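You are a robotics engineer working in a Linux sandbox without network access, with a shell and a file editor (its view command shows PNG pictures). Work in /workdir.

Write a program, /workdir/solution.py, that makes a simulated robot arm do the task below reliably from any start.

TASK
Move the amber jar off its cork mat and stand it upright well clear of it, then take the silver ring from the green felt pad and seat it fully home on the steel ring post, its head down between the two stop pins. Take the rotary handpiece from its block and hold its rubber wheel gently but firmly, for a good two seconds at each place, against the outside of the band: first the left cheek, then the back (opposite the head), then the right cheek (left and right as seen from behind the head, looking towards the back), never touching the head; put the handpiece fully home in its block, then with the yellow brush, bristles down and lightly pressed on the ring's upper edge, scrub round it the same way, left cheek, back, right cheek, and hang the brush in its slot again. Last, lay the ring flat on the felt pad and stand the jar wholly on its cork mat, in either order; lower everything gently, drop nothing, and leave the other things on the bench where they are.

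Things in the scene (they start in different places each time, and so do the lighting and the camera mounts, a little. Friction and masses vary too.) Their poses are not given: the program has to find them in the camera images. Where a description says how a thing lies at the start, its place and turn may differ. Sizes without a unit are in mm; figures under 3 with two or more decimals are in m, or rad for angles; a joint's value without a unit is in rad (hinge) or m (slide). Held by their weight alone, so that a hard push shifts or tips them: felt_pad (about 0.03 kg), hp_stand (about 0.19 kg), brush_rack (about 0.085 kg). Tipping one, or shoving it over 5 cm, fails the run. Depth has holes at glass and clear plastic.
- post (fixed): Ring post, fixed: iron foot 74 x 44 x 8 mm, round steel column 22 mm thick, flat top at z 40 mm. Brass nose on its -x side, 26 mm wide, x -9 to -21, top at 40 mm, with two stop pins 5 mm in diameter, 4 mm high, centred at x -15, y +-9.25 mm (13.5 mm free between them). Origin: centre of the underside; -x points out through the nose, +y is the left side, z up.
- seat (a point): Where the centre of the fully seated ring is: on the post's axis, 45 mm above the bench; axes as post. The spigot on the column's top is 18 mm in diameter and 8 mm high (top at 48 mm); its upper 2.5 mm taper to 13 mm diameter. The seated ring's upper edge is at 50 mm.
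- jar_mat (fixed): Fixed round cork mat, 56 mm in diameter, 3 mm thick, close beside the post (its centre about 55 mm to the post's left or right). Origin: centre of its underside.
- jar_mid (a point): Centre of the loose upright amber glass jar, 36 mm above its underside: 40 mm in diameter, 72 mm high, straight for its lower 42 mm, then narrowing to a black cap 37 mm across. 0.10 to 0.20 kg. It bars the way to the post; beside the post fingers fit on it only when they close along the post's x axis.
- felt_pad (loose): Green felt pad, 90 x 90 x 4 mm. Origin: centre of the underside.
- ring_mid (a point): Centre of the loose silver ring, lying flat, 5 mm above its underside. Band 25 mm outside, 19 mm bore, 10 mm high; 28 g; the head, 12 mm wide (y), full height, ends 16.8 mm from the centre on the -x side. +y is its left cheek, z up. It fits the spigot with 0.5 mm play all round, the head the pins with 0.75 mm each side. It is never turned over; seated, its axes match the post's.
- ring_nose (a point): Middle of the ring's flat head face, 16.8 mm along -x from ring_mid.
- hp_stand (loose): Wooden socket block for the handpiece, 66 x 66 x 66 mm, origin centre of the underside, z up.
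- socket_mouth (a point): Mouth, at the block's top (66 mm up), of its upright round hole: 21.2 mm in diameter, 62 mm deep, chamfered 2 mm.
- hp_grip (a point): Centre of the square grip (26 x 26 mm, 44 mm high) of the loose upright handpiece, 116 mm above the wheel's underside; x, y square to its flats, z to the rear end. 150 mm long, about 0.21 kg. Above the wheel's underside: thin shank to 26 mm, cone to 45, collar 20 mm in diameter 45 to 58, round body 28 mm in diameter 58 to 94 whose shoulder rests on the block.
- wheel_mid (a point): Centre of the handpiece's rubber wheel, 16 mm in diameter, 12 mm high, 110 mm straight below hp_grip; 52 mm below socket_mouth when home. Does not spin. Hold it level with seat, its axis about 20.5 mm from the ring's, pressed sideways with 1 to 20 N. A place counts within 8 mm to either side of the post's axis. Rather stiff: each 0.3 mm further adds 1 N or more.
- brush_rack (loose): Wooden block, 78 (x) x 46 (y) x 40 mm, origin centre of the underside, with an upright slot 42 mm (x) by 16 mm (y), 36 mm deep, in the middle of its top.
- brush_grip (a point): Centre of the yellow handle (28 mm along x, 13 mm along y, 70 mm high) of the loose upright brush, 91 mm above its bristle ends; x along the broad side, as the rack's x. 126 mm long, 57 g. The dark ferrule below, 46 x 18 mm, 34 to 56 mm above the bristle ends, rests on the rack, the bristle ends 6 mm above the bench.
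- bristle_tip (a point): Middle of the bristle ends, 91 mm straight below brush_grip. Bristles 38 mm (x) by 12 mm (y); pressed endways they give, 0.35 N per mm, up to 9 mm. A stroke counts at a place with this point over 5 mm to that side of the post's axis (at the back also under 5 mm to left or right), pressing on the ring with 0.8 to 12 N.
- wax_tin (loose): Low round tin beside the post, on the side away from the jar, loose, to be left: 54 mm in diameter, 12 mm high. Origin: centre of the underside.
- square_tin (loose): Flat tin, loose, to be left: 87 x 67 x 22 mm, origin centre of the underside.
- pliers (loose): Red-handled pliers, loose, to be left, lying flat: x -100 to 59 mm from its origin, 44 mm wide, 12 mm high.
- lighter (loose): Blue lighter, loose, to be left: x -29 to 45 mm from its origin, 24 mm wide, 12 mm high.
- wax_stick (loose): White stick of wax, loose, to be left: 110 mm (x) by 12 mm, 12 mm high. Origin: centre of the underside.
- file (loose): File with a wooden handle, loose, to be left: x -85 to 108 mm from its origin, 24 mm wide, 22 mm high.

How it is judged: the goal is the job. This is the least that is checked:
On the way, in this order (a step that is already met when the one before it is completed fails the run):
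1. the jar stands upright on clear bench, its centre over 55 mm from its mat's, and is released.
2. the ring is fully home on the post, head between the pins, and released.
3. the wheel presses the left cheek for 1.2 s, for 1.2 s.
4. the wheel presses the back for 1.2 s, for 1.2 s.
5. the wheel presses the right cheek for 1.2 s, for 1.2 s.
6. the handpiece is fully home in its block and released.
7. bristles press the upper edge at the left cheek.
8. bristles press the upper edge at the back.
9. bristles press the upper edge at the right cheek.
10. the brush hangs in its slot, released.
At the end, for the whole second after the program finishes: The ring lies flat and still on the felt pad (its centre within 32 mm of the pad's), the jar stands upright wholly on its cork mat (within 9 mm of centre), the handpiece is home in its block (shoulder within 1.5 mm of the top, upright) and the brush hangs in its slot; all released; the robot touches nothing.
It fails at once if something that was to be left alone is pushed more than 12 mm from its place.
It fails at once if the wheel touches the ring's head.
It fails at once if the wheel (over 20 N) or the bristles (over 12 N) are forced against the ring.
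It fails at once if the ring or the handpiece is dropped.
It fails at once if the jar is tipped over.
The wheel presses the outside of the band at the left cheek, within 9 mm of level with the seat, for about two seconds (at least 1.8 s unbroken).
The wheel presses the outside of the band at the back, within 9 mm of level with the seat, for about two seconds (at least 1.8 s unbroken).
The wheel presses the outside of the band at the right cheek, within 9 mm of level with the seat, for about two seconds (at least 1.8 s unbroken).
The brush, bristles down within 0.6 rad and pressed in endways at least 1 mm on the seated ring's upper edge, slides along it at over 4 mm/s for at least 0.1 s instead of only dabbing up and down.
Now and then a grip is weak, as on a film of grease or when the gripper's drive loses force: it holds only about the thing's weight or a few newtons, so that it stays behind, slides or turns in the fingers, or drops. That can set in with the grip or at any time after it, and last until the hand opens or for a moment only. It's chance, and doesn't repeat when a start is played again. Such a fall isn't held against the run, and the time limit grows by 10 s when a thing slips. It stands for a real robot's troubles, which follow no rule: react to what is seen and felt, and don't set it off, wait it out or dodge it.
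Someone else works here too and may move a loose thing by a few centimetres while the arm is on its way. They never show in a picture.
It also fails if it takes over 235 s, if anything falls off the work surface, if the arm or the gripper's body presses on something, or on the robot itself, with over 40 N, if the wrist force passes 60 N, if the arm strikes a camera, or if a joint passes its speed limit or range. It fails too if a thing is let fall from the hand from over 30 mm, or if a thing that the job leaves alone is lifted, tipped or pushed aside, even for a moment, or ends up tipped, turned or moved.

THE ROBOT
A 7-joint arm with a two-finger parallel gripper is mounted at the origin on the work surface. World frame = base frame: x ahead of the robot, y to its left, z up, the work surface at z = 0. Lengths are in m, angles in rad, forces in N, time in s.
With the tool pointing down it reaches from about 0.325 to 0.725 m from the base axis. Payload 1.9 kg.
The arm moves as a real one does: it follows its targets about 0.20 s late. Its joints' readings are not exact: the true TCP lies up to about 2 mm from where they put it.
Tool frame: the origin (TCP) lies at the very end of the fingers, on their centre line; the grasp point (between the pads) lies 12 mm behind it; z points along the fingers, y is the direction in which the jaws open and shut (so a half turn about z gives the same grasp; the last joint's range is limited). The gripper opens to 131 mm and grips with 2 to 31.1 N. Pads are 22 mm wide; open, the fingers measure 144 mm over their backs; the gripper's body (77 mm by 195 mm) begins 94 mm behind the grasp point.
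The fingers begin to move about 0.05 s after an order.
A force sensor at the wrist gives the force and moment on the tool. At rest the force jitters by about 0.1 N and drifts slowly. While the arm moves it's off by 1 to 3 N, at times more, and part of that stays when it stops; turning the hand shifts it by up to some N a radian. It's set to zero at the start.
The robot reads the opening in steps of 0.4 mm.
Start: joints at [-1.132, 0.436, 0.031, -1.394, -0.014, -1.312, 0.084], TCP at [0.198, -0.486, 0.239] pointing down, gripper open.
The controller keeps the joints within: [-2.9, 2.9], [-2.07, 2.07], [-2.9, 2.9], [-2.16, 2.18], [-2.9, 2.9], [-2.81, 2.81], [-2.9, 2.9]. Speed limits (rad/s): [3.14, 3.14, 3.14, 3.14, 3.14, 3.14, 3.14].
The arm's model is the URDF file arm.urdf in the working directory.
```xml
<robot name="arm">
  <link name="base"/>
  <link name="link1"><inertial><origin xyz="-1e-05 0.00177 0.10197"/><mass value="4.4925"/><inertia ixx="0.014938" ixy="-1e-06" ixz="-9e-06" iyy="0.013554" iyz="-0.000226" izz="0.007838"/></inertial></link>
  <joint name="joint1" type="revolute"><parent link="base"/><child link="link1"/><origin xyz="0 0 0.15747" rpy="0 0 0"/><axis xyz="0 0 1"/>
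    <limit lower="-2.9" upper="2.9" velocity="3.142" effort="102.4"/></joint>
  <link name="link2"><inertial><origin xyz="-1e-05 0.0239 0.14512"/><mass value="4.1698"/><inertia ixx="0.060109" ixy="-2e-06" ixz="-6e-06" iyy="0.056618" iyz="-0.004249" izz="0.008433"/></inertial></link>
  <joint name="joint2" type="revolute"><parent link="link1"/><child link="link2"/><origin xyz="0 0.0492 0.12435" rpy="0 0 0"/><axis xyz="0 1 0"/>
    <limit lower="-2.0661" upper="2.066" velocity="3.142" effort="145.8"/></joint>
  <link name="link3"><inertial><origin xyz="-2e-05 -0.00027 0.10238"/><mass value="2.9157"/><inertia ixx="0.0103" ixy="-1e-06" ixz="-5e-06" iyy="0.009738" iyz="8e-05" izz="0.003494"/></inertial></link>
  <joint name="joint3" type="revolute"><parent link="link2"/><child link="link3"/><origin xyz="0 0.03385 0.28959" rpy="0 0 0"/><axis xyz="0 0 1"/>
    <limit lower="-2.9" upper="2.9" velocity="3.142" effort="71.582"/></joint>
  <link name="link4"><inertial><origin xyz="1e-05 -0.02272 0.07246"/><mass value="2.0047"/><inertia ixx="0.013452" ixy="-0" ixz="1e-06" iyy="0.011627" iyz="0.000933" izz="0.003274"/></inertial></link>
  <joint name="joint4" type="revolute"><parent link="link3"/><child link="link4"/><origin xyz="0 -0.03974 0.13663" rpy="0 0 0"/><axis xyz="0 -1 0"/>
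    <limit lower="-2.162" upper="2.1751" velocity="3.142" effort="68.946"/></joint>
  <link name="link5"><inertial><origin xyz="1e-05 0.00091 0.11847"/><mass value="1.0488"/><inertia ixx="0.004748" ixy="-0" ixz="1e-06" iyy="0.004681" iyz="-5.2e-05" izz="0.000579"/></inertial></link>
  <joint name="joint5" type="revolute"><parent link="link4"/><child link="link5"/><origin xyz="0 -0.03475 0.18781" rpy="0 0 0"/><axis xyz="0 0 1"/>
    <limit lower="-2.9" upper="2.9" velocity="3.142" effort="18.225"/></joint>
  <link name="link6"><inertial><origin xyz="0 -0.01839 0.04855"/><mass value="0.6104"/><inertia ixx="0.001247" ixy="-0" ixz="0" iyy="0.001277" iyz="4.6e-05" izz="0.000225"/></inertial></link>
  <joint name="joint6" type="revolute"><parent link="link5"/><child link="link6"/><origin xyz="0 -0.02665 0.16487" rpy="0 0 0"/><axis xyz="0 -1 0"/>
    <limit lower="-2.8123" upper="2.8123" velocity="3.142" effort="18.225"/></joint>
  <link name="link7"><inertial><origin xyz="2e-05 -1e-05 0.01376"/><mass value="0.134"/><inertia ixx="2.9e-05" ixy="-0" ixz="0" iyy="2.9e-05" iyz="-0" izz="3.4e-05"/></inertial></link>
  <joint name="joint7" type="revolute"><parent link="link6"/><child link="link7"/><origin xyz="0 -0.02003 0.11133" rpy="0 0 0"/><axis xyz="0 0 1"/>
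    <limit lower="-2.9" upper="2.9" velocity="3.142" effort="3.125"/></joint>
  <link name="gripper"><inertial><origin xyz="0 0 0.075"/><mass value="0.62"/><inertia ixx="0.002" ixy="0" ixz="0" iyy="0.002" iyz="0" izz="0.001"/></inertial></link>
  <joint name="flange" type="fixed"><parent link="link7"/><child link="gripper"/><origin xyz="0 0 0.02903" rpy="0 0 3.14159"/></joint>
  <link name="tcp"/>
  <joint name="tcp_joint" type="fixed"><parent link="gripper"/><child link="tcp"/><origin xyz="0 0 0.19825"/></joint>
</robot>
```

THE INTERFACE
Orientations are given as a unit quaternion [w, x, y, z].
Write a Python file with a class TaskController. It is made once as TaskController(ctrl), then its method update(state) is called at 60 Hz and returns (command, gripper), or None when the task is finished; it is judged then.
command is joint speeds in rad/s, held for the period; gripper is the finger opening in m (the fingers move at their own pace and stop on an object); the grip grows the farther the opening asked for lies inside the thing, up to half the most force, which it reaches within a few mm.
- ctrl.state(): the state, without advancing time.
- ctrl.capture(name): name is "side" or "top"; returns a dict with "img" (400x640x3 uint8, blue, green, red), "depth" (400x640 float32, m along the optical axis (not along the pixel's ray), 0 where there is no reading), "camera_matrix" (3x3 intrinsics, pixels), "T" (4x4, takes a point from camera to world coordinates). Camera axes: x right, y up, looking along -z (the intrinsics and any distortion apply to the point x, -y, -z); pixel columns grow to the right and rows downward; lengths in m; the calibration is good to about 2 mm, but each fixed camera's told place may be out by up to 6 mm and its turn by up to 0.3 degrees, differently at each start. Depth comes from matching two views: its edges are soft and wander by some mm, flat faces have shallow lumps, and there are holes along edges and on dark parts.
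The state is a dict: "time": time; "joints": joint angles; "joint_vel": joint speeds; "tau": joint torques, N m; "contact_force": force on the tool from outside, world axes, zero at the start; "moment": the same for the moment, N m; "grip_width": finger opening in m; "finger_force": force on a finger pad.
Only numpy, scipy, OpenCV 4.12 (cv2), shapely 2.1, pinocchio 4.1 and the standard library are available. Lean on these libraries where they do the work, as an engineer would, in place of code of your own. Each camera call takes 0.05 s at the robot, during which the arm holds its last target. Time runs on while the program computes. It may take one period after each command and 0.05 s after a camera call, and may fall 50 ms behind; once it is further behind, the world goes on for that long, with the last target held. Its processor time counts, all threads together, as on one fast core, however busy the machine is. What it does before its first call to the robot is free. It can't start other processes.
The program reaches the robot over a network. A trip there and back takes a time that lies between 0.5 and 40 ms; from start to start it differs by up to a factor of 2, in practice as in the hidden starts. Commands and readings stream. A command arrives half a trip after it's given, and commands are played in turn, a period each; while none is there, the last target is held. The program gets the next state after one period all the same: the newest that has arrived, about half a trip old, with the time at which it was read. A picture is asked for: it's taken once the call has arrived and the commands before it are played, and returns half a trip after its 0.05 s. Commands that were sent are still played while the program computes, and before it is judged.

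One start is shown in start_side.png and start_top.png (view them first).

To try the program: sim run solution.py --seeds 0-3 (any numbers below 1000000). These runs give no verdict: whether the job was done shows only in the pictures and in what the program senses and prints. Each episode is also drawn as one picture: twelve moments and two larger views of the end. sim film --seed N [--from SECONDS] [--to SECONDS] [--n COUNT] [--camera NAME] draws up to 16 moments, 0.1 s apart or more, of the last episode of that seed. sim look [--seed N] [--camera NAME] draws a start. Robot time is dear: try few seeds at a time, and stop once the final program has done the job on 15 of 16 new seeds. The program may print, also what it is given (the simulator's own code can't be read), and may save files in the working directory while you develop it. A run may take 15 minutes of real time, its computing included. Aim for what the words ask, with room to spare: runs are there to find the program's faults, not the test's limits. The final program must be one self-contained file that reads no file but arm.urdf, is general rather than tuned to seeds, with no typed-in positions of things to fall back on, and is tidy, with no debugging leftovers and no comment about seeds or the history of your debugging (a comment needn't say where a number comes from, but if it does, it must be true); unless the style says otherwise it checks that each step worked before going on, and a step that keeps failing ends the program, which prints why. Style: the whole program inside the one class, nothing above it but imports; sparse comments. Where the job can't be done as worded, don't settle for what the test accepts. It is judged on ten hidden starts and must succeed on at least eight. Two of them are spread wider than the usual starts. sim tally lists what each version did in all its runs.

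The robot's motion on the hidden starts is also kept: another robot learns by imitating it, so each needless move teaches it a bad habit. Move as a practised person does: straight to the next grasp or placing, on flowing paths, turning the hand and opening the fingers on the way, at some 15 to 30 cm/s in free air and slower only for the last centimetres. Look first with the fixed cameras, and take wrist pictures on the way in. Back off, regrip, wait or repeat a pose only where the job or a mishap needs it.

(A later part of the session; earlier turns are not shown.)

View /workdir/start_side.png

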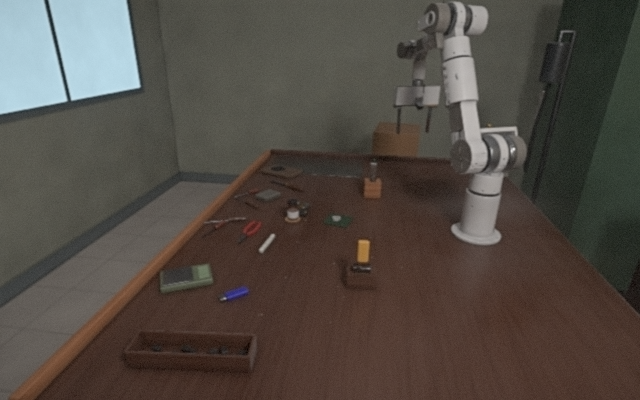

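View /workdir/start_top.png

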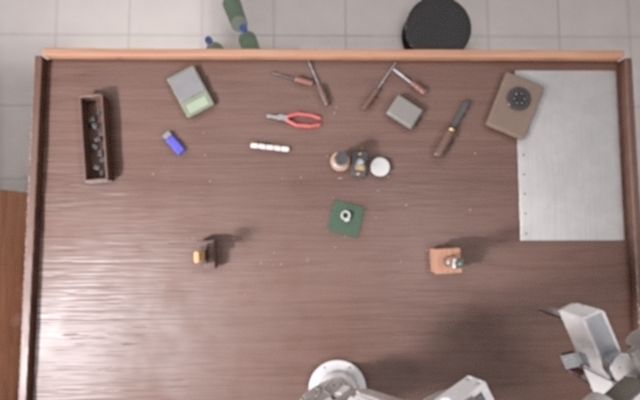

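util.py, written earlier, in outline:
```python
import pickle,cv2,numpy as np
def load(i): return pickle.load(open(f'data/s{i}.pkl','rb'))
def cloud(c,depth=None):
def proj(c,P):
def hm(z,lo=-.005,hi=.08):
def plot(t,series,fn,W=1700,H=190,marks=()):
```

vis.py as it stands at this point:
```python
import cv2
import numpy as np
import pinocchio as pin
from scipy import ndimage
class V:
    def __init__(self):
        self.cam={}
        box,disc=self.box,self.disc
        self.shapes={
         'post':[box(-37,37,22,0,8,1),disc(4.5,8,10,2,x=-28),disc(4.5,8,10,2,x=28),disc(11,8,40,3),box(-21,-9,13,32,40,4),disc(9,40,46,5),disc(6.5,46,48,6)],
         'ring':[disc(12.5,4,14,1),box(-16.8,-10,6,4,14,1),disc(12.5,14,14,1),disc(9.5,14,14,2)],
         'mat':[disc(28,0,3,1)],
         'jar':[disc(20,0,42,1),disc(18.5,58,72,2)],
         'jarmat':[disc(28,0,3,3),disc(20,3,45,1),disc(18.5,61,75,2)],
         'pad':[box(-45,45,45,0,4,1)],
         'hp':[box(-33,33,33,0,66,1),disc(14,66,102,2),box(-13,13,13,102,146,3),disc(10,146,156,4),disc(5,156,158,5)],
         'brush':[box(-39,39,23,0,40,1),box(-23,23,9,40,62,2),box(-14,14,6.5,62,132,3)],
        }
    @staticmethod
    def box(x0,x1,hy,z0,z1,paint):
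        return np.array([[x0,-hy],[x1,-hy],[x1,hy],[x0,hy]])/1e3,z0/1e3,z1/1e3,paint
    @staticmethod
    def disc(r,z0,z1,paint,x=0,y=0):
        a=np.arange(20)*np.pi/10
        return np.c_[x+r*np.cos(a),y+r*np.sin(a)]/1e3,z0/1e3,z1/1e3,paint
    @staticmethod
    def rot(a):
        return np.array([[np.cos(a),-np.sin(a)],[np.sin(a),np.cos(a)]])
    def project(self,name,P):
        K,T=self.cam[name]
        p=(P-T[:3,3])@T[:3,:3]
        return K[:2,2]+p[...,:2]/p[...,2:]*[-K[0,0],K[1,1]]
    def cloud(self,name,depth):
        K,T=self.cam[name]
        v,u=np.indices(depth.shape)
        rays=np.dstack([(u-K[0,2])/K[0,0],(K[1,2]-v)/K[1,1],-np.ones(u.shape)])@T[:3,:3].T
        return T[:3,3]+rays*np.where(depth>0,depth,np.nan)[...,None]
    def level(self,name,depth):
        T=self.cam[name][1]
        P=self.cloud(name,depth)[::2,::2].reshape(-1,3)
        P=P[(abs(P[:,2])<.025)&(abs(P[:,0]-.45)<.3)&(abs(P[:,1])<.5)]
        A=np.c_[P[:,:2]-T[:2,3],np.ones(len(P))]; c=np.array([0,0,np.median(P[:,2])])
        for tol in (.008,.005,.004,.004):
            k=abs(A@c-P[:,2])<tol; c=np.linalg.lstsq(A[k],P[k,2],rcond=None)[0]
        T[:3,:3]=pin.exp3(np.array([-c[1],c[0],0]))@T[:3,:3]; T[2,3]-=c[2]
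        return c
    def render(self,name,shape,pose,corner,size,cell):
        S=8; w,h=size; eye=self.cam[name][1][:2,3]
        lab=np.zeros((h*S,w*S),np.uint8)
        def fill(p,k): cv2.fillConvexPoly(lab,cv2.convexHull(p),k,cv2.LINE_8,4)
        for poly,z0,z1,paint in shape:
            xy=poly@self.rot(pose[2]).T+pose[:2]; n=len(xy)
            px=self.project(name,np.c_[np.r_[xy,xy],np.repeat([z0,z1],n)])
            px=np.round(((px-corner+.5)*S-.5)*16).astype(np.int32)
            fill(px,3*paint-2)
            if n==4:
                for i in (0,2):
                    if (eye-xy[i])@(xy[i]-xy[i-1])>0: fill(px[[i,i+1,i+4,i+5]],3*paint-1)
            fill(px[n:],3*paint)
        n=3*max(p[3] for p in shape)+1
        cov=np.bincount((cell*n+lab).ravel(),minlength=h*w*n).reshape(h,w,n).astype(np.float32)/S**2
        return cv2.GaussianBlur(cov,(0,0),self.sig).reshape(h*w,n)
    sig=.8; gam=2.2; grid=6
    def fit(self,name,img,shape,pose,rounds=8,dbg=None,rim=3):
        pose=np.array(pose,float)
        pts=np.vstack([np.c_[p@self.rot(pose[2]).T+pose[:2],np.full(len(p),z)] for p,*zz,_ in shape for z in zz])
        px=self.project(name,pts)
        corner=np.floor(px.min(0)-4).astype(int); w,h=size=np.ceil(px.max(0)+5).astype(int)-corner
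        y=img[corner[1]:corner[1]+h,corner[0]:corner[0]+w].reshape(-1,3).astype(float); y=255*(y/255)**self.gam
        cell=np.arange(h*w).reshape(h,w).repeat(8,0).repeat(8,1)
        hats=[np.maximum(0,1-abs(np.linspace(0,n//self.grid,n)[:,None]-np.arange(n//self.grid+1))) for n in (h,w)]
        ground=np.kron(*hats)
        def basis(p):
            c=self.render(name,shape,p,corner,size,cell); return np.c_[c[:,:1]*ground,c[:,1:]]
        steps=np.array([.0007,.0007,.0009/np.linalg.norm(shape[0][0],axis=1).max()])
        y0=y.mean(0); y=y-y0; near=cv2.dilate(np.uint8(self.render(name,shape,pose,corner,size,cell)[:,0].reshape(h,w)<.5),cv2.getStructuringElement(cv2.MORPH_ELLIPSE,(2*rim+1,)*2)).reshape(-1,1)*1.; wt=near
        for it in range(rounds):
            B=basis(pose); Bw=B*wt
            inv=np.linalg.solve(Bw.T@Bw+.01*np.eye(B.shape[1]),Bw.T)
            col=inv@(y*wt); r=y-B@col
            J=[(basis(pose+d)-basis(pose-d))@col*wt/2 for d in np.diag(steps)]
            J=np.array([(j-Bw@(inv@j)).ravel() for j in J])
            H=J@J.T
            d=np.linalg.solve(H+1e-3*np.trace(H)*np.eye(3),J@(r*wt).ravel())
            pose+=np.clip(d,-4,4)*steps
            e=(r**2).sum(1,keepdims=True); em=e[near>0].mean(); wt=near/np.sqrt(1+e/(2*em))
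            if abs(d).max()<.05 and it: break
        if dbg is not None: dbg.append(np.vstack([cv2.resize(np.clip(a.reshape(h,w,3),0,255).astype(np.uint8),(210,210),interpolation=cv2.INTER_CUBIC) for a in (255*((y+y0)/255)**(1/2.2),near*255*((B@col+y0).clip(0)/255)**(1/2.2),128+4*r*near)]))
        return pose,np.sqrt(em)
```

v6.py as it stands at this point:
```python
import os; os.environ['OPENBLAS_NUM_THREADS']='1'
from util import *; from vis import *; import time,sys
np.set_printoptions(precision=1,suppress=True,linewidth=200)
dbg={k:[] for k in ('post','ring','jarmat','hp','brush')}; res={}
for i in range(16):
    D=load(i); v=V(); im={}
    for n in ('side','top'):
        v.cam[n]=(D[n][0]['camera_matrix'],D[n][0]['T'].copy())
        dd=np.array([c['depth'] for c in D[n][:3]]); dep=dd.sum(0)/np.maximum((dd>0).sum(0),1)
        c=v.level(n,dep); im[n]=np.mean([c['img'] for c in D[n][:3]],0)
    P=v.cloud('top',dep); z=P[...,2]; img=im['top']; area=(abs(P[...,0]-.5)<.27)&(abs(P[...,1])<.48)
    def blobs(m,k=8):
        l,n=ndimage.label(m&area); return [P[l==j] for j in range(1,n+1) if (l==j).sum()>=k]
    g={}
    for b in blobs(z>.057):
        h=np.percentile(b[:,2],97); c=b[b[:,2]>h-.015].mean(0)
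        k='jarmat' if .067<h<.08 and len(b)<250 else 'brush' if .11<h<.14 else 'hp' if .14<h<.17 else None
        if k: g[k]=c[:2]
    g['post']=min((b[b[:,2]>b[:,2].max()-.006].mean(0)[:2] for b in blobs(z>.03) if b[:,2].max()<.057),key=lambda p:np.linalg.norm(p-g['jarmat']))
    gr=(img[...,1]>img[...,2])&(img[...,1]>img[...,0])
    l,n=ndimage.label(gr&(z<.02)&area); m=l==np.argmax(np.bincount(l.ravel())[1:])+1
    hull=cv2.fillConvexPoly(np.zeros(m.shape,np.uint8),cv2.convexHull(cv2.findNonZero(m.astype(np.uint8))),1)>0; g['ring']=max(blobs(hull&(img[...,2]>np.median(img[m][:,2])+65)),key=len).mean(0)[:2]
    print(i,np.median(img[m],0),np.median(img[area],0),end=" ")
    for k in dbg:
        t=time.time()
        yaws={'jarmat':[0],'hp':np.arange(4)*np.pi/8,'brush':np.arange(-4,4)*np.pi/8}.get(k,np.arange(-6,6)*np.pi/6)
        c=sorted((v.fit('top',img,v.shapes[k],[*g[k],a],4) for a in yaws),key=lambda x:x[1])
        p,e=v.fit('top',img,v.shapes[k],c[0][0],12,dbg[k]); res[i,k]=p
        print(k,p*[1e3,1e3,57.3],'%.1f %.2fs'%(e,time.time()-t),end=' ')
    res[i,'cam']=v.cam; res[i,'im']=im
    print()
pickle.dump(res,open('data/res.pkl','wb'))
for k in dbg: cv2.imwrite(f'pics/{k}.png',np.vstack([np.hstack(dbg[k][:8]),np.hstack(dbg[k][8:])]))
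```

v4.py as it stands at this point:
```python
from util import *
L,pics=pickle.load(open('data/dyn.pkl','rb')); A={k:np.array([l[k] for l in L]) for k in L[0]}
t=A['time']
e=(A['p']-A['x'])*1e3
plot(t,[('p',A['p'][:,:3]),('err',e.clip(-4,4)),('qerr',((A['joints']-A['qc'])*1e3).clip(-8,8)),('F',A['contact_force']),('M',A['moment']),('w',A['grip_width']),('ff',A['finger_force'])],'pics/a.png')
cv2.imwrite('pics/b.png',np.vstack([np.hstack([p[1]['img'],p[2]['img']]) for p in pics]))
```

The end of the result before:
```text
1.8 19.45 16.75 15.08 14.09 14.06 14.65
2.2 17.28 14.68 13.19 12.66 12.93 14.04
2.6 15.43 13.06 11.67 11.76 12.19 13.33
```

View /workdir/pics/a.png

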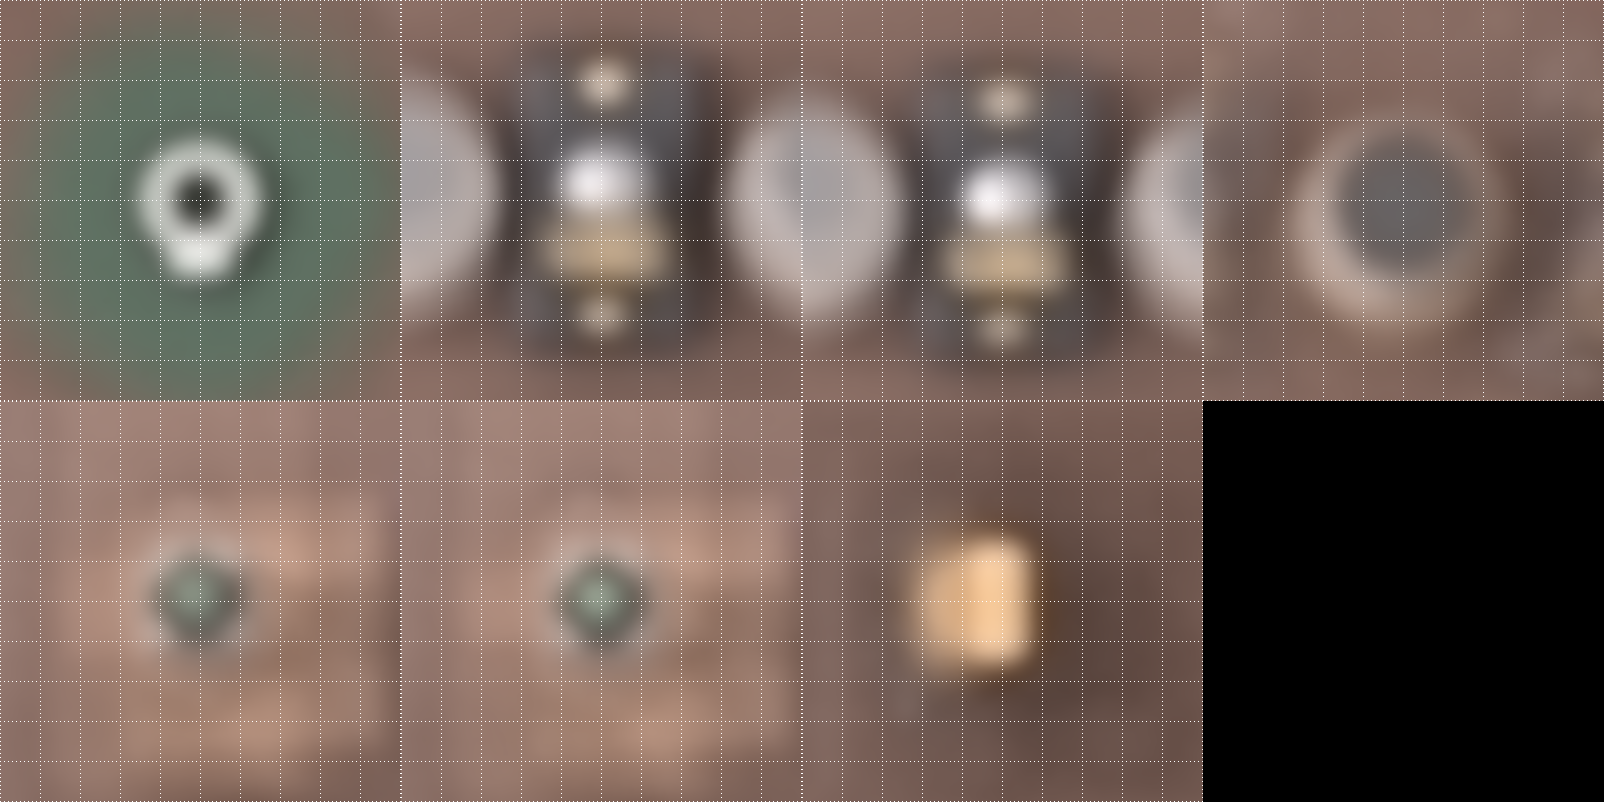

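```bash
cd /workdir; cat > v8.py <<'E'
import os; os.environ['OPENBLAS_NUM_THREADS']='1'
from util import *; from vis import *
res=pickle.load(open('data/res.pkl','rb')); v=V()
def uns(im,a,s):
    x=im
    for k in range(6): x=(im+a*cv2.GaussianBlur(x,(0,0),s))/(1+a)
    return x
S=(0,2,3,4,6,7,8,9,12,14)
for a,s0 in ((0,1),(.4,1),(.8,1),(1.3,1),(.4,1.5),(.8,1.5),(.4,2.2)):
    ims={i:uns(res[i,'im']['top'],a,s0) for i in S}; r=[]
    for s in (.9,1,1.1,1.2,1.3,1.4):
        v.sig=s; o=[]
        for i in S: v.cam=res[i,'cam']; o.append(v.fit('top',ims[i],v.shapes['ring'],res[i,'ring'],5)[1])
        r.append(round(np.mean(o),2))
    print(a,s0,*r)
im=res[0,'im']['top']; print(im[180,278:292,1].round()); print(im[165:178,295,1].round());print(im[150,505:522,1].round())
E
python3 v8.py
```

```text
0 1 13.92 13.47 13.77 14.88 15.92 17.13
0.4 1 12.11 11.38 11.49 12.0 12.87 13.97
0.8 1 10.96 10.04 9.75 10.18 10.84 11.56
1.3 1 9.9 8.84 8.49 8.5 8.95 9.74
0.4 1.5 11.36 10.5 10.34 10.87 11.68 12.4
0.8 1.5 9.74 8.81 8.45 8.65 9.14 9.81
0.4 2.2 10.64 9.89 9.83 10.23 10.88 11.79
[110. 108. 108. 110. 104. 103. 143. 197. 225. 226. 222. 221. 221. 221.]
[110. 108. 103. 100. 118. 165. 201. 215. 217. 215. 216. 216. 217.]
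[ 95.  95.  91.  92.  89.  86.  82.  85. 124. 172. 194. 190. 186. 187.
 189. 190. 193.]
```

```bash
cd /workdir; python3 - <<'E'
s=open('vis.py').read()
s=s.replace("sig=.8;","sig=1.1;").replace("disc(4.5,8,10,2,x=-28),disc(4.5,8,10,2,x=28)","disc(4,10,10,2,x=-29),disc(4,10,10,7,x=29)").replace("disc(9,40,46,5),disc(6.5,46,48,6)","disc(9,40,46,5),disc(6.5,48,48,6)")
open('vis.py','w').write(s)
s=open('v6.py').read()
s=s.replace("    print(i,","    x=img\n    for k in range(4): x=(img+.6*cv2.GaussianBlur(x,(0,0),1.3))/1.6\n    img=x\n    print(i,").replace("blobs(z>.03) if","blobs(ndimage.binary_opening(z>.028,iterations=2)) if").replace("b[b[:,2]>b[:,2].max()-.006].mean(0)","b.mean(0)")
s=s.replace("[*g[k],a],4)","[*(g[k]+(k=='post')*.005*v.rot(a)[:,0]),a],4,rim=1 if k=='post' else 3)").replace("12,dbg[k])","12,dbg[k],rim=1 if k=='post' else 3)").replace("np.median(img[m],0),np.median(img[area],0),","")
open('v6.py','w').write(s)
E
python3 v6.py; python3 -c "
import cv2,numpy as np
r=lambda k:cv2.resize(cv2.imread(f'pics/{k}.png'),None,fx=.55,fy=.55,interpolation=cv2.INTER_AREA)
cv2.imwrite('pics/a.png',np.vstack([np.hstack([r('post'),r('jarmat')]),np.hstack([r('hp'),r('brush')])]))"
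```

View /workdir/pics/a.png

```text
0 post [588.   60.4 -19.2] 13.2 0.45s ring [495.3 -86.8  -4.2] 9.8 0.15s jarmat [566.2   8.6  15.2] 17.2 0.06s hp [466.3 364.6   8.1] 34.6 0.32s brush [ 385.2 -266.9  -19.9] 16.2 0.35s 
1 post [597.9  18.7  14.8] 9.7 0.43s ring [428.2 -98.   49.5] 5.1 0.15s jarmat [618.2 -47.6 -32.2] 10.8 0.06s hp [ 530.5 -255.3   73.9] 24.4 0.28s brush [494.7 271.7   5.1] 8.0 0.27s 
2 post [615.8 -17.2 -16.4] 14.4 0.42s ring [505.9  -9.2 -23.1] 10.9 0.14s jarmat [595.1 -73.3 -25.7] 10.7 0.06s hp [582.9 365.7 -16.8] 30.9 0.30s brush [ 511.4 -270.5    7.3] 14.7 0.28s 
3 post [520.4  11.3   0.7] 14.3 0.43s ring [430.  104.2  21.8] 12.9 0.14s jarmat [528.  -51.8  24. ] 17.3 0.05s hp [ 399.5 -231.4   68.6] 13.4 0.30s brush [476.  268.4   7.5] 20.8 0.22s 
4 post [653.4 -73.5 -16.6] 10.8 0.38s ring [ 489.3 -107.9   -0.6] 10.6 0.14s jarmat [ 642.9 -132.2    3.1] 17.6 0.06s hp [569.1 240.3  -6. ] 32.2 0.20s brush [ 349.6 -335.8   25.6] 13.0 0.43s 
5 post [612.2  37.6  -9.4] 18.4 0.46s ring [460.7  41.7  19.3] 8.4 0.15s jarmat [626.3  89.5 -13.3] 14.6 0.06s hp [ 441.8 -269.1   17.8] 15.2 0.31s brush [560.5 254.6  -3.8] 17.4 0.28s 
6 post [537.5 -78.8  -4.5] 9.2 0.41s ring [436.2  76.4  30.9] 7.1 0.14s jarmat [549.1 -23.5  16.5] 7.7 0.06s hp [384.5 262.5  25.1] 32.5 0.28s brush [ 405.7 -292.2   -3.1] 13.7 0.33s 
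7 post [526.2  82.3 -10.3] 14.1 0.45s ring [469.8 -88.2 -52.8] 8.5 0.13s jarmat [517.1  23.  -43.7] 18.9 0.06s hp [452.2 250.5   4.9] 28.7 0.25s brush [ 442.9 -319.4  -31.3] 13.3 0.37s 
8 post [571.   45.6  12.5] 9.6 0.36s ring [441.5 -50.8 -35.6] 13.6 0.14s jarmat [561.4  99.2  -9.9] 16.5 0.05s hp [517.5 261.5   4.7] 31.7 0.22s brush [ 458.1 -200.4  -21.3] 11.9 0.25s 
9 post [576.1 -75.4   7.7] 12.8 0.43s ring [466.3 -81.5  28.8] 11.1 0.14s jarmat [575.9 -31.3  12.4] 12.8 0.05s hp [516.6 270.6  18. ] 32.0 0.24s brush [ 354.8 -332.2   -4.1] 11.9 0.30s 
10 post [ 546.3 -140.1  -14.2] 9.7 0.37s ring [ 415.4 -153.8   -8.3] 14.6 0.14s jarmat [ 533.3 -198.1   -7.1] 13.9 0.05s hp [449.5 302.7  -7.1] 30.4 0.25s brush [ 406.8 -327.    18.9] 12.2 0.32s 
11 post [607.5  61.4 -18.7] 9.7 0.37s ring [428.7  96.8  -0.7] 9.3 0.13s jarmat [635.1 110.5 -10.5] 9.9 0.05s hp [455.5 304.1  82.3] 30.3 0.23s brush [ 451.  -216.5  -23.9] 10.7 0.28s 
12 post [583.3 114.5 -12.7] 12.8 0.40s ring [449.5  72.8 -33.5] 4.9 0.13s jarmat [573.9  55.1  16.1] 13.9 0.05s hp [535.4 325.   -7.2] 21.5 0.25s brush [ 453.6 -188.8   16.4] 8.0 0.30s 
13 post [647.8  21.1  -9.9] 13.4 0.43s ring [538.5  93.5  14.9] 6.1 0.12s jarmat [643.5 -36.   12.2] 13.3 0.05s hp [582.3 343.2  20.1] 29.9 0.24s brush [ 359.3 -237.5   11.5] 9.6 0.26s 
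14 post [558.8  19.7  12.2] 11.0 0.40s ring [438.3  84.8  14.9] 7.8 0.14s jarmat [551.6  62.9  -5. ] 13.9 0.05s hp [ 409.7 -234.4   75.2] 8.8 0.20s brush [507.8 200.2  26.6] 12.2 0.27s 
15 post [603.7  42.4 -19.6] 15.7 0.38s ring [454.9  26.4  23. ] 7.0 0.11s jarmat [637.5  84.6   1.2] 12.4 0.05s hp [475.3 350.6  75.3] 25.3 0.17s brush [ 482.3 -256.9  -23.9] 10.2 0.27s
```

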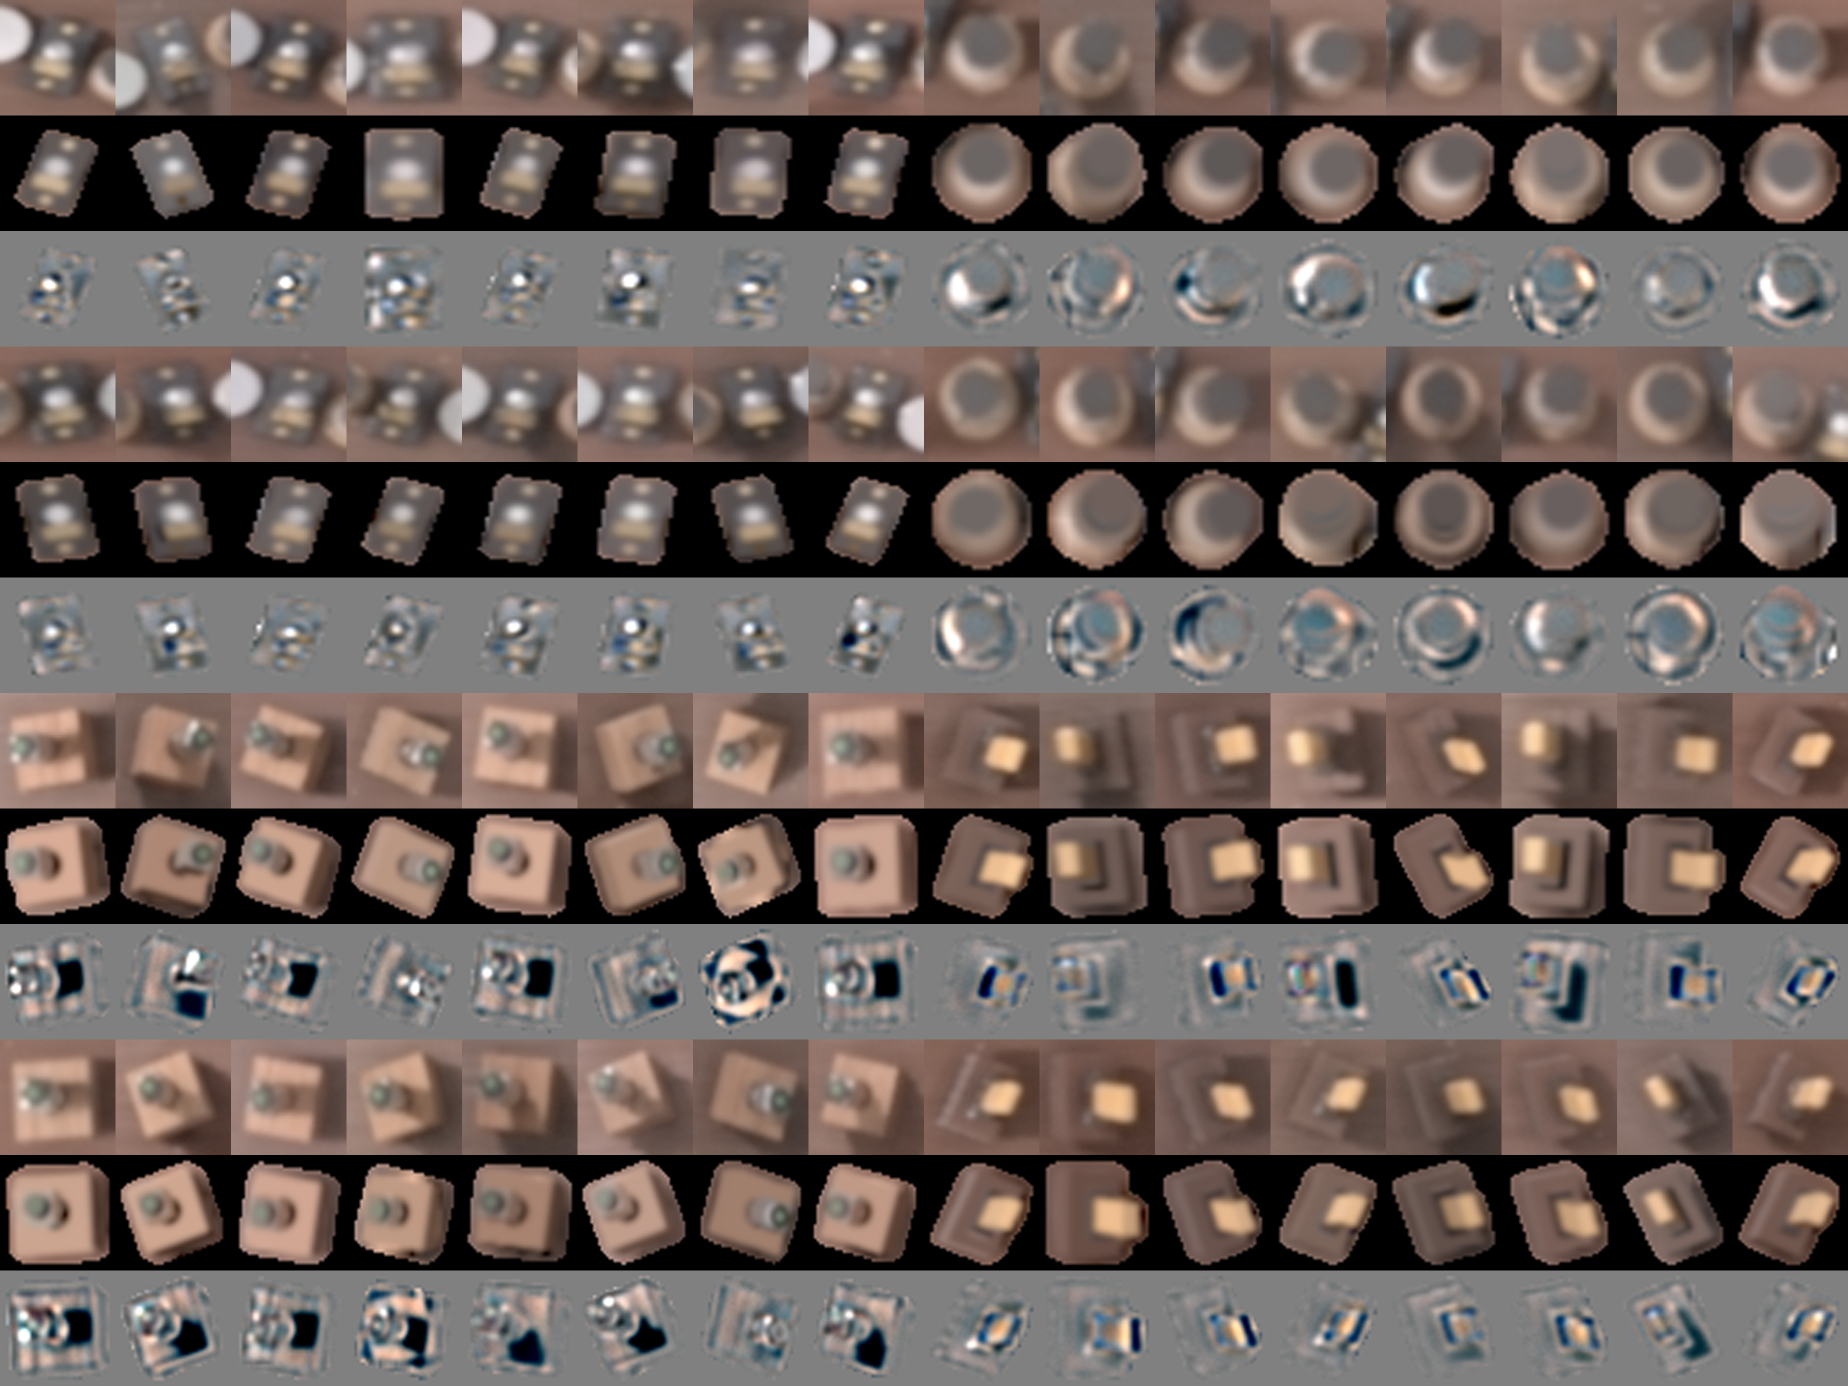

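```bash
cd /workdir; python3 - <<'E'
s=open('vis.py').read()
a=s.index("        self.shapes="); b=s.index("    @staticmethod\n    def rot")
s=s[:a]+'''        self.shapes={
         'post':[box(-37,37,22,0,8,1),disc(4,10,10,2,x=-29),disc(4,10,10,3,x=29),disc(11,40,40,4),box(-21,-9,13,34,40,5),disc(9,40,46,6)],
         'ring':[disc(12.5,4,14,1,2),box(-16.8,-10,6,4,14,1,2),disc(12.5,14,14,2),disc(9.5,14,14,3)],
         'mat':[disc(28,0,3,1)],
         'jar':[disc(20,0,42,1),disc(18.5,58,72,2)],
         'jarmat':[disc(20,3,45,1),disc(18.5,63,75,2)],
         'pad':[box(-45,45,45,0,4,1)],
         'hp':[box(-33,33,33,0,66,1,2),disc(14,66,102,3),box(-13,13,13,102,146,4,5),disc(10,146,156,6),disc(5,156,158,7)],
         'brush':[box(-39,39,23,0,40,1,2),box(-23,23,9,40,62,3),box(-14,14,6.5,70,132,4,5)],
        }
        self.shaded={'jarmat':[1],'ring':[1,3],'post':[1,6],'hp':[1,2,5],'brush':[1,2]}
    @staticmethod
    def box(x0,x1,hy,z0,z1,side,top=None):
        return np.array([[x0,-hy],[x1,-hy],[x1,hy],[x0,hy]])/1e3,z0/1e3,z1/1e3,(side,top or side)
    @staticmethod
    def disc(r,z0,z1,side,top=None,x=0):
        a=np.arange(20)*np.pi/10
        return np.c_[x+r*np.cos(a),r*np.sin(a)]/1e3,z0/1e3,z1/1e3,(side,top or side)
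'''+s[b:]
a=s.index("            fill(px,3*paint-2)"); b=s.index("        cov=np.bincount")
s=s[:a]+"            fill(px,paint[0]); fill(px[n:],paint[1])\n        n=max(max(p[3]) for p in shape)+1\n"+s[b:]
s=s.replace("return np.c_[c[:,:1]*ground,c[:,1:]]","return np.c_[c[:,:1]*ground,c[:,1:],c[:,shaded]*gx,c[:,shaded]*gy]").replace("rim=3)","rim=3,shaded=[])").replace("        def basis","        gy,gx=(np.indices((h,w)).reshape(2,-1,1)-np.array([h,w])[:,None,None]/2)/self.gs\n        def basis").replace("sig=1.1;","sig=1.1; gs=10; white=.02;")
s=s.replace("            J=[(basis(pose+d)-basis(pose-d))@col*wt/2","            C=(r*wt).T@(r*wt)/near.sum(); W=np.linalg.inv(np.linalg.cholesky(C+self.white*np.trace(C)*np.eye(3))).T; r0=r; r=r@W\n            J=[(basis(pose+d)-basis(pose-d))@(col@W)*wt/2").replace("128+4*r*","128+4*r0*").replace("return pose,np.sqrt(em)","return pose,np.linalg.det(C)**(1/6)")
open('vis.py','w').write(s)
s=open('v6.py').read()
s=s.replace("else 3)","else 3,shaded=v.shaded[k])").replace("v=V();","v=V(); v.white=float(sys.argv[1]);").replace("'%.1f %.2fs'%(e,time.time()-t)","'%.1f'%e,(p[:2]-g[k])*1e3 if k=='jarmat' else ''")
open('v6.py','w').write(s)
E
python3 v6.py 1; python3 v6.py .01; cat > m4.py <<'E'
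import cv2,numpy as np
r=lambda k:cv2.resize(cv2.imread(f'pics/{k}.png'),None,fx=.55,fy=.55,interpolation=cv2.INTER_AREA)
cv2.imwrite('pics/a.png',np.vstack([np.hstack([r('post'),r('jarmat')]),np.hstack([r('hp'),r('brush')])]))
E
python3 m4.py
```

View /workdir/pics/a.png

```text
0 post [588.1  59.9 -18.8] 1.4  ring [495.5 -87.8  -4.9] 0.7  jarmat [569.5   8.  -37.2] 0.8 [2.5 2. ] hp [466.4 363.1   7. ] 2.2  brush [ 385.8 -267.4  -15.8] 1.4  
1 post [596.2  18.4  15.4] 1.1  ring [427.9 -98.   51. ] 0.5  jarmat [612.1 -39.5 -21.2] 0.8 [-0.4  1.5] hp [ 530.6 -253.7   69. ] 1.2  brush [494.7 271.8   4.5] 0.9  
2 post [615.7 -17.7 -16.3] 1.3  ring [505.8 -10.4 -27.6] 0.8  jarmat [596.4 -73.6  -9.1] 0.8 [0.9 1.2] hp [582.2 364.3  72.8] 1.7  brush [ 511.8 -270.2   10.3] 1.1  
3 post [520.3  10.6   1.5] 1.4  ring [429.7 103.   17.2] 0.7  jarmat [526.9 -50.2  23.3] 0.8 [ 2.2 -0.6] hp [ 399.2 -232.2   68.6] 1.2  brush [476.1 268.4   6. ] 2.6  
4 post [654.1 -74.2 -16.6] 1.3  ring [ 489.3 -109.2    2.2] 0.6  jarmat [ 642.8 -130.4   40.5] 0.8 [ 3.9 -0.5] hp [568.5 240.   -8.3] 2.0  brush [ 347.5 -334.2   32.4] 1.3  
5 post [612.2  36.3  -8.2] 1.3  ring [460.6  41.5  19.4] 0.7  jarmat [615.2  91.5  59. ] 1.0 [ 1.9 -0.6] hp [ 442.6 -271.1   17. ] 1.0  brush [559.9 254.5  -3.6] 1.7  
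6 post [537.7 -78.9  -4.4] 0.8  ring [436.4  76.1  28.6] 0.6  jarmat [550.9 -23.7  19.4] 0.7 [1.9 0.1] hp [385.3 258.7  73.6] 1.8  brush [ 405.  -293.1   -7.7] 1.0  
7 post [526.2  81.5  -9.5] 1.6  ring [470.  -88.7 -52.3] 0.7  jarmat [519.4  21.5 -26.1] 0.8 [ 2.9 -0.6] hp [451.6 249.7   4.8] 1.9  brush [ 444.  -318.9  -29.6] 1.4  
8 post [571.2  45.   12.8] 1.2  ring [442.  -52.5 -37.7] 0.7  jarmat [563.7  98.9   2.7] 0.8 [1.5 2.2] hp [515.7 261.3   3.7] 2.1  brush [ 458.7 -199.7  -21.9] 1.3  
9 post [576.3 -77.3  11.2] 1.3  ring [466.1 -82.9  24.7] 0.7  jarmat [569.2 -21.5 -14.3] 1.0 [ 2.  -1.8] hp [517.  270.3  18.7] 1.8  brush [ 354.7 -329.1   -6. ] 1.2  
10 post [ 546.3 -140.4  -14. ] 1.1  ring [ 414.8 -155.3   -6.6] 0.6  jarmat [ 532.4 -194.2   -9.5] 0.8 [0.5 0.6] hp [449.4 300.9  -7.6] 1.9  brush [ 405.7 -324.5   23.6] 1.1  
11 post [607.5  61.4 -18.6] 1.1  ring [428.5  97.9   1.4] 0.7  jarmat [617.7 111.5 -15.4] 0.7 [-0.6  2.2] hp [453.3 297.2  13.9] 2.1  brush [ 453.4 -211.   -35.1] 1.2  
12 post [581.9 113.5 -13.2] 1.1  ring [448.9  72.2 -38.5] 0.5  jarmat [569.6  56.5  20.6] 0.6 [ 0.6 -0.3] hp [535.7 323.5  -2.5] 1.4  brush [ 453.5 -188.3   18.1] 0.8  
13 post [647.9  20.1  -9.4] 1.7  ring [538.8  93.9  15.9] 0.5  jarmat [643.2 -36.9 -10.3] 0.7 [ 3.9 -0.1] hp [581.5 341.7  22.5] 1.5  brush [ 358.6 -236.3   13.2] 1.0  
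14 post [558.4  18.4  14. ] 1.0  ring [438.7  84.2  11.3] 0.5  jarmat [545.7  69.9  34. ] 0.7 [ 0.7 -0.7] hp [ 409.3 -235.8   74.6] 0.9  brush [507.7 199.6  28.7] 1.0  
15 post [603.1  41.2 -17.9] 1.3  ring [454.8  26.2  23.4] 0.5  jarmat [621.7  88.9  -9.1] 0.8 [4.5 2.8] hp [474.7 349.   79.4] 1.6  brush [ 484.4 -253.3  -30.9] 1.4  
0 post [587.9  60.  -18.9] 1.3  ring [495.5 -87.6  -4.8] 0.7  jarmat [569.3   8.1 -47.7] 0.7 [2.3 2. ] hp [466.7 363.8   6.8] 2.0  brush [ 385.8 -267.7  -15.9] 1.3  
1 post [595.6  18.   16. ] 1.0  ring [427.8 -98.   51.1] 0.5  jarmat [613.6 -39.9  -4.9] 0.8 [1.  1.1] hp [ 530.7 -254.    69.2] 1.1  brush [494.4 271.3   7. ] 0.8  
2 post [615.5 -17.7 -16.3] 1.2  ring [505.8 -10.3 -27.1] 0.7  jarmat [597.  -73.7 -17.8] 0.8 [1.5 1.1] hp [582.5 364.8  72.6] 1.6  brush [ 511.9 -270.5   10. ] 1.1  
3 post [520.   10.2   2.3] 1.3  ring [429.5 103.3  19.3] 0.7  jarmat [526.5 -49.8  -6.1] 0.8 [ 1.8 -0.2] hp [ 399.  -231.5   69.6] 1.1  brush [476.5 267.4   9.9] 2.1  
4 post [654.  -74.3 -16.5] 1.2  ring [ 489.3 -109.1    2. ] 0.6  jarmat [ 642.9 -130.4    1.5] 0.8 [ 4.  -0.4] hp [568.5 240.5  -9. ] 1.7  brush [ 347.7 -333.7   31.8] 1.2  
5 post [612.   36.5  -8.6] 1.3  ring [460.6  41.6  19.5] 0.6  jarmat [616.1  91.7   2.8] 1.0 [ 2.8 -0.4] hp [ 442.5 -271.2   19.2] 1.0  brush [559.8 253.4  -1.9] 1.3  
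6 post [537.6 -78.9  -4.3] 0.8  ring [436.4  76.   27.5] 0.6  jarmat [550.7 -24.1 -11.4] 0.6 [ 1.7 -0.3] hp [385.  259.5  74.8] 1.5  brush [ 405.  -293.    -7.4] 1.0  
7 post [526.1  81.4  -9.4] 1.5  ring [470.  -88.7 -52.3] 0.6  jarmat [519.2  21.7  -2.9] 0.8 [ 2.7 -0.4] hp [451.6 251.2   4.7] 1.5  brush [ 444.1 -318.8  -30. ] 1.4  
8 post [570.9  44.8  12.8] 1.1  ring [441.8 -52.4 -38.7] 0.7  jarmat [563.3  99.  -53.5] 0.8 [1.2 2.4] hp [515.8 262.5   3. ] 1.8  brush [ 458.7 -199.6  -21.6] 1.3  
9 post [576.  -77.4  11. ] 1.2  ring [466.  -83.   24.4] 0.7  jarmat [568.1 -21.  -23.8] 0.9 [ 0.9 -1.3] hp [517.5 271.1  18.6] 1.6  brush [ 354.9 -328.4   -5.3] 1.1  
10 post [ 546.1 -140.5  -13.8] 1.1  ring [ 414.8 -155.2   -7.2] 0.6  jarmat [ 533.1 -195.2    8.6] 0.8 [ 1.3 -0.4] hp [449.  302.   82.6] 1.6  brush [ 405.7 -324.3   23.7] 1.0  
11 post [607.1  61.2 -19.1] 1.1  ring [428.6  97.6   0.6] 0.6  jarmat [618.5 112.1   3.5] 0.7 [0.2 2.8] hp [454.7 300.7  18. ] 1.5  brush [ 453.4 -211.3  -32.2] 1.1  
12 post [581.7 113.4 -13.1] 1.1  ring [448.9  72.3 -37.3] 0.4  jarmat [569.5  56.7 -16.6] 0.6 [ 0.6 -0.2] hp [536.2 324.5  -4.2] 1.2  brush [ 453.3 -188.1   18.1] 0.8  
13 post [647.6  19.8  -9. ] 1.6  ring [538.8  93.8  15.9] 0.5  jarmat [642.9 -36.6  -0.1] 0.7 [3.6 0.2] hp [581.6 342.4  22.8] 1.4  brush [ 358.3 -236.2   12.9] 1.0  
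14 post [558.2  18.2  14. ] 0.9  ring [438.6  84.2  11.9] 0.5  jarmat [545.4  70.  -21.8] 0.7 [ 0.5 -0.6] hp [ 409.5 -235.4   74.7] 0.9  brush [507.6 199.7  27.1] 0.9  
15 post [602.8  41.3 -17.8] 1.3  ring [454.7  26.3  23.2] 0.5  jarmat [620.6  88.8   9.9] 0.7 [3.5 2.7] hp [476.9 350.4  76.9] 1.2  brush [ 484.  -254.   -29.3] 1.3
```

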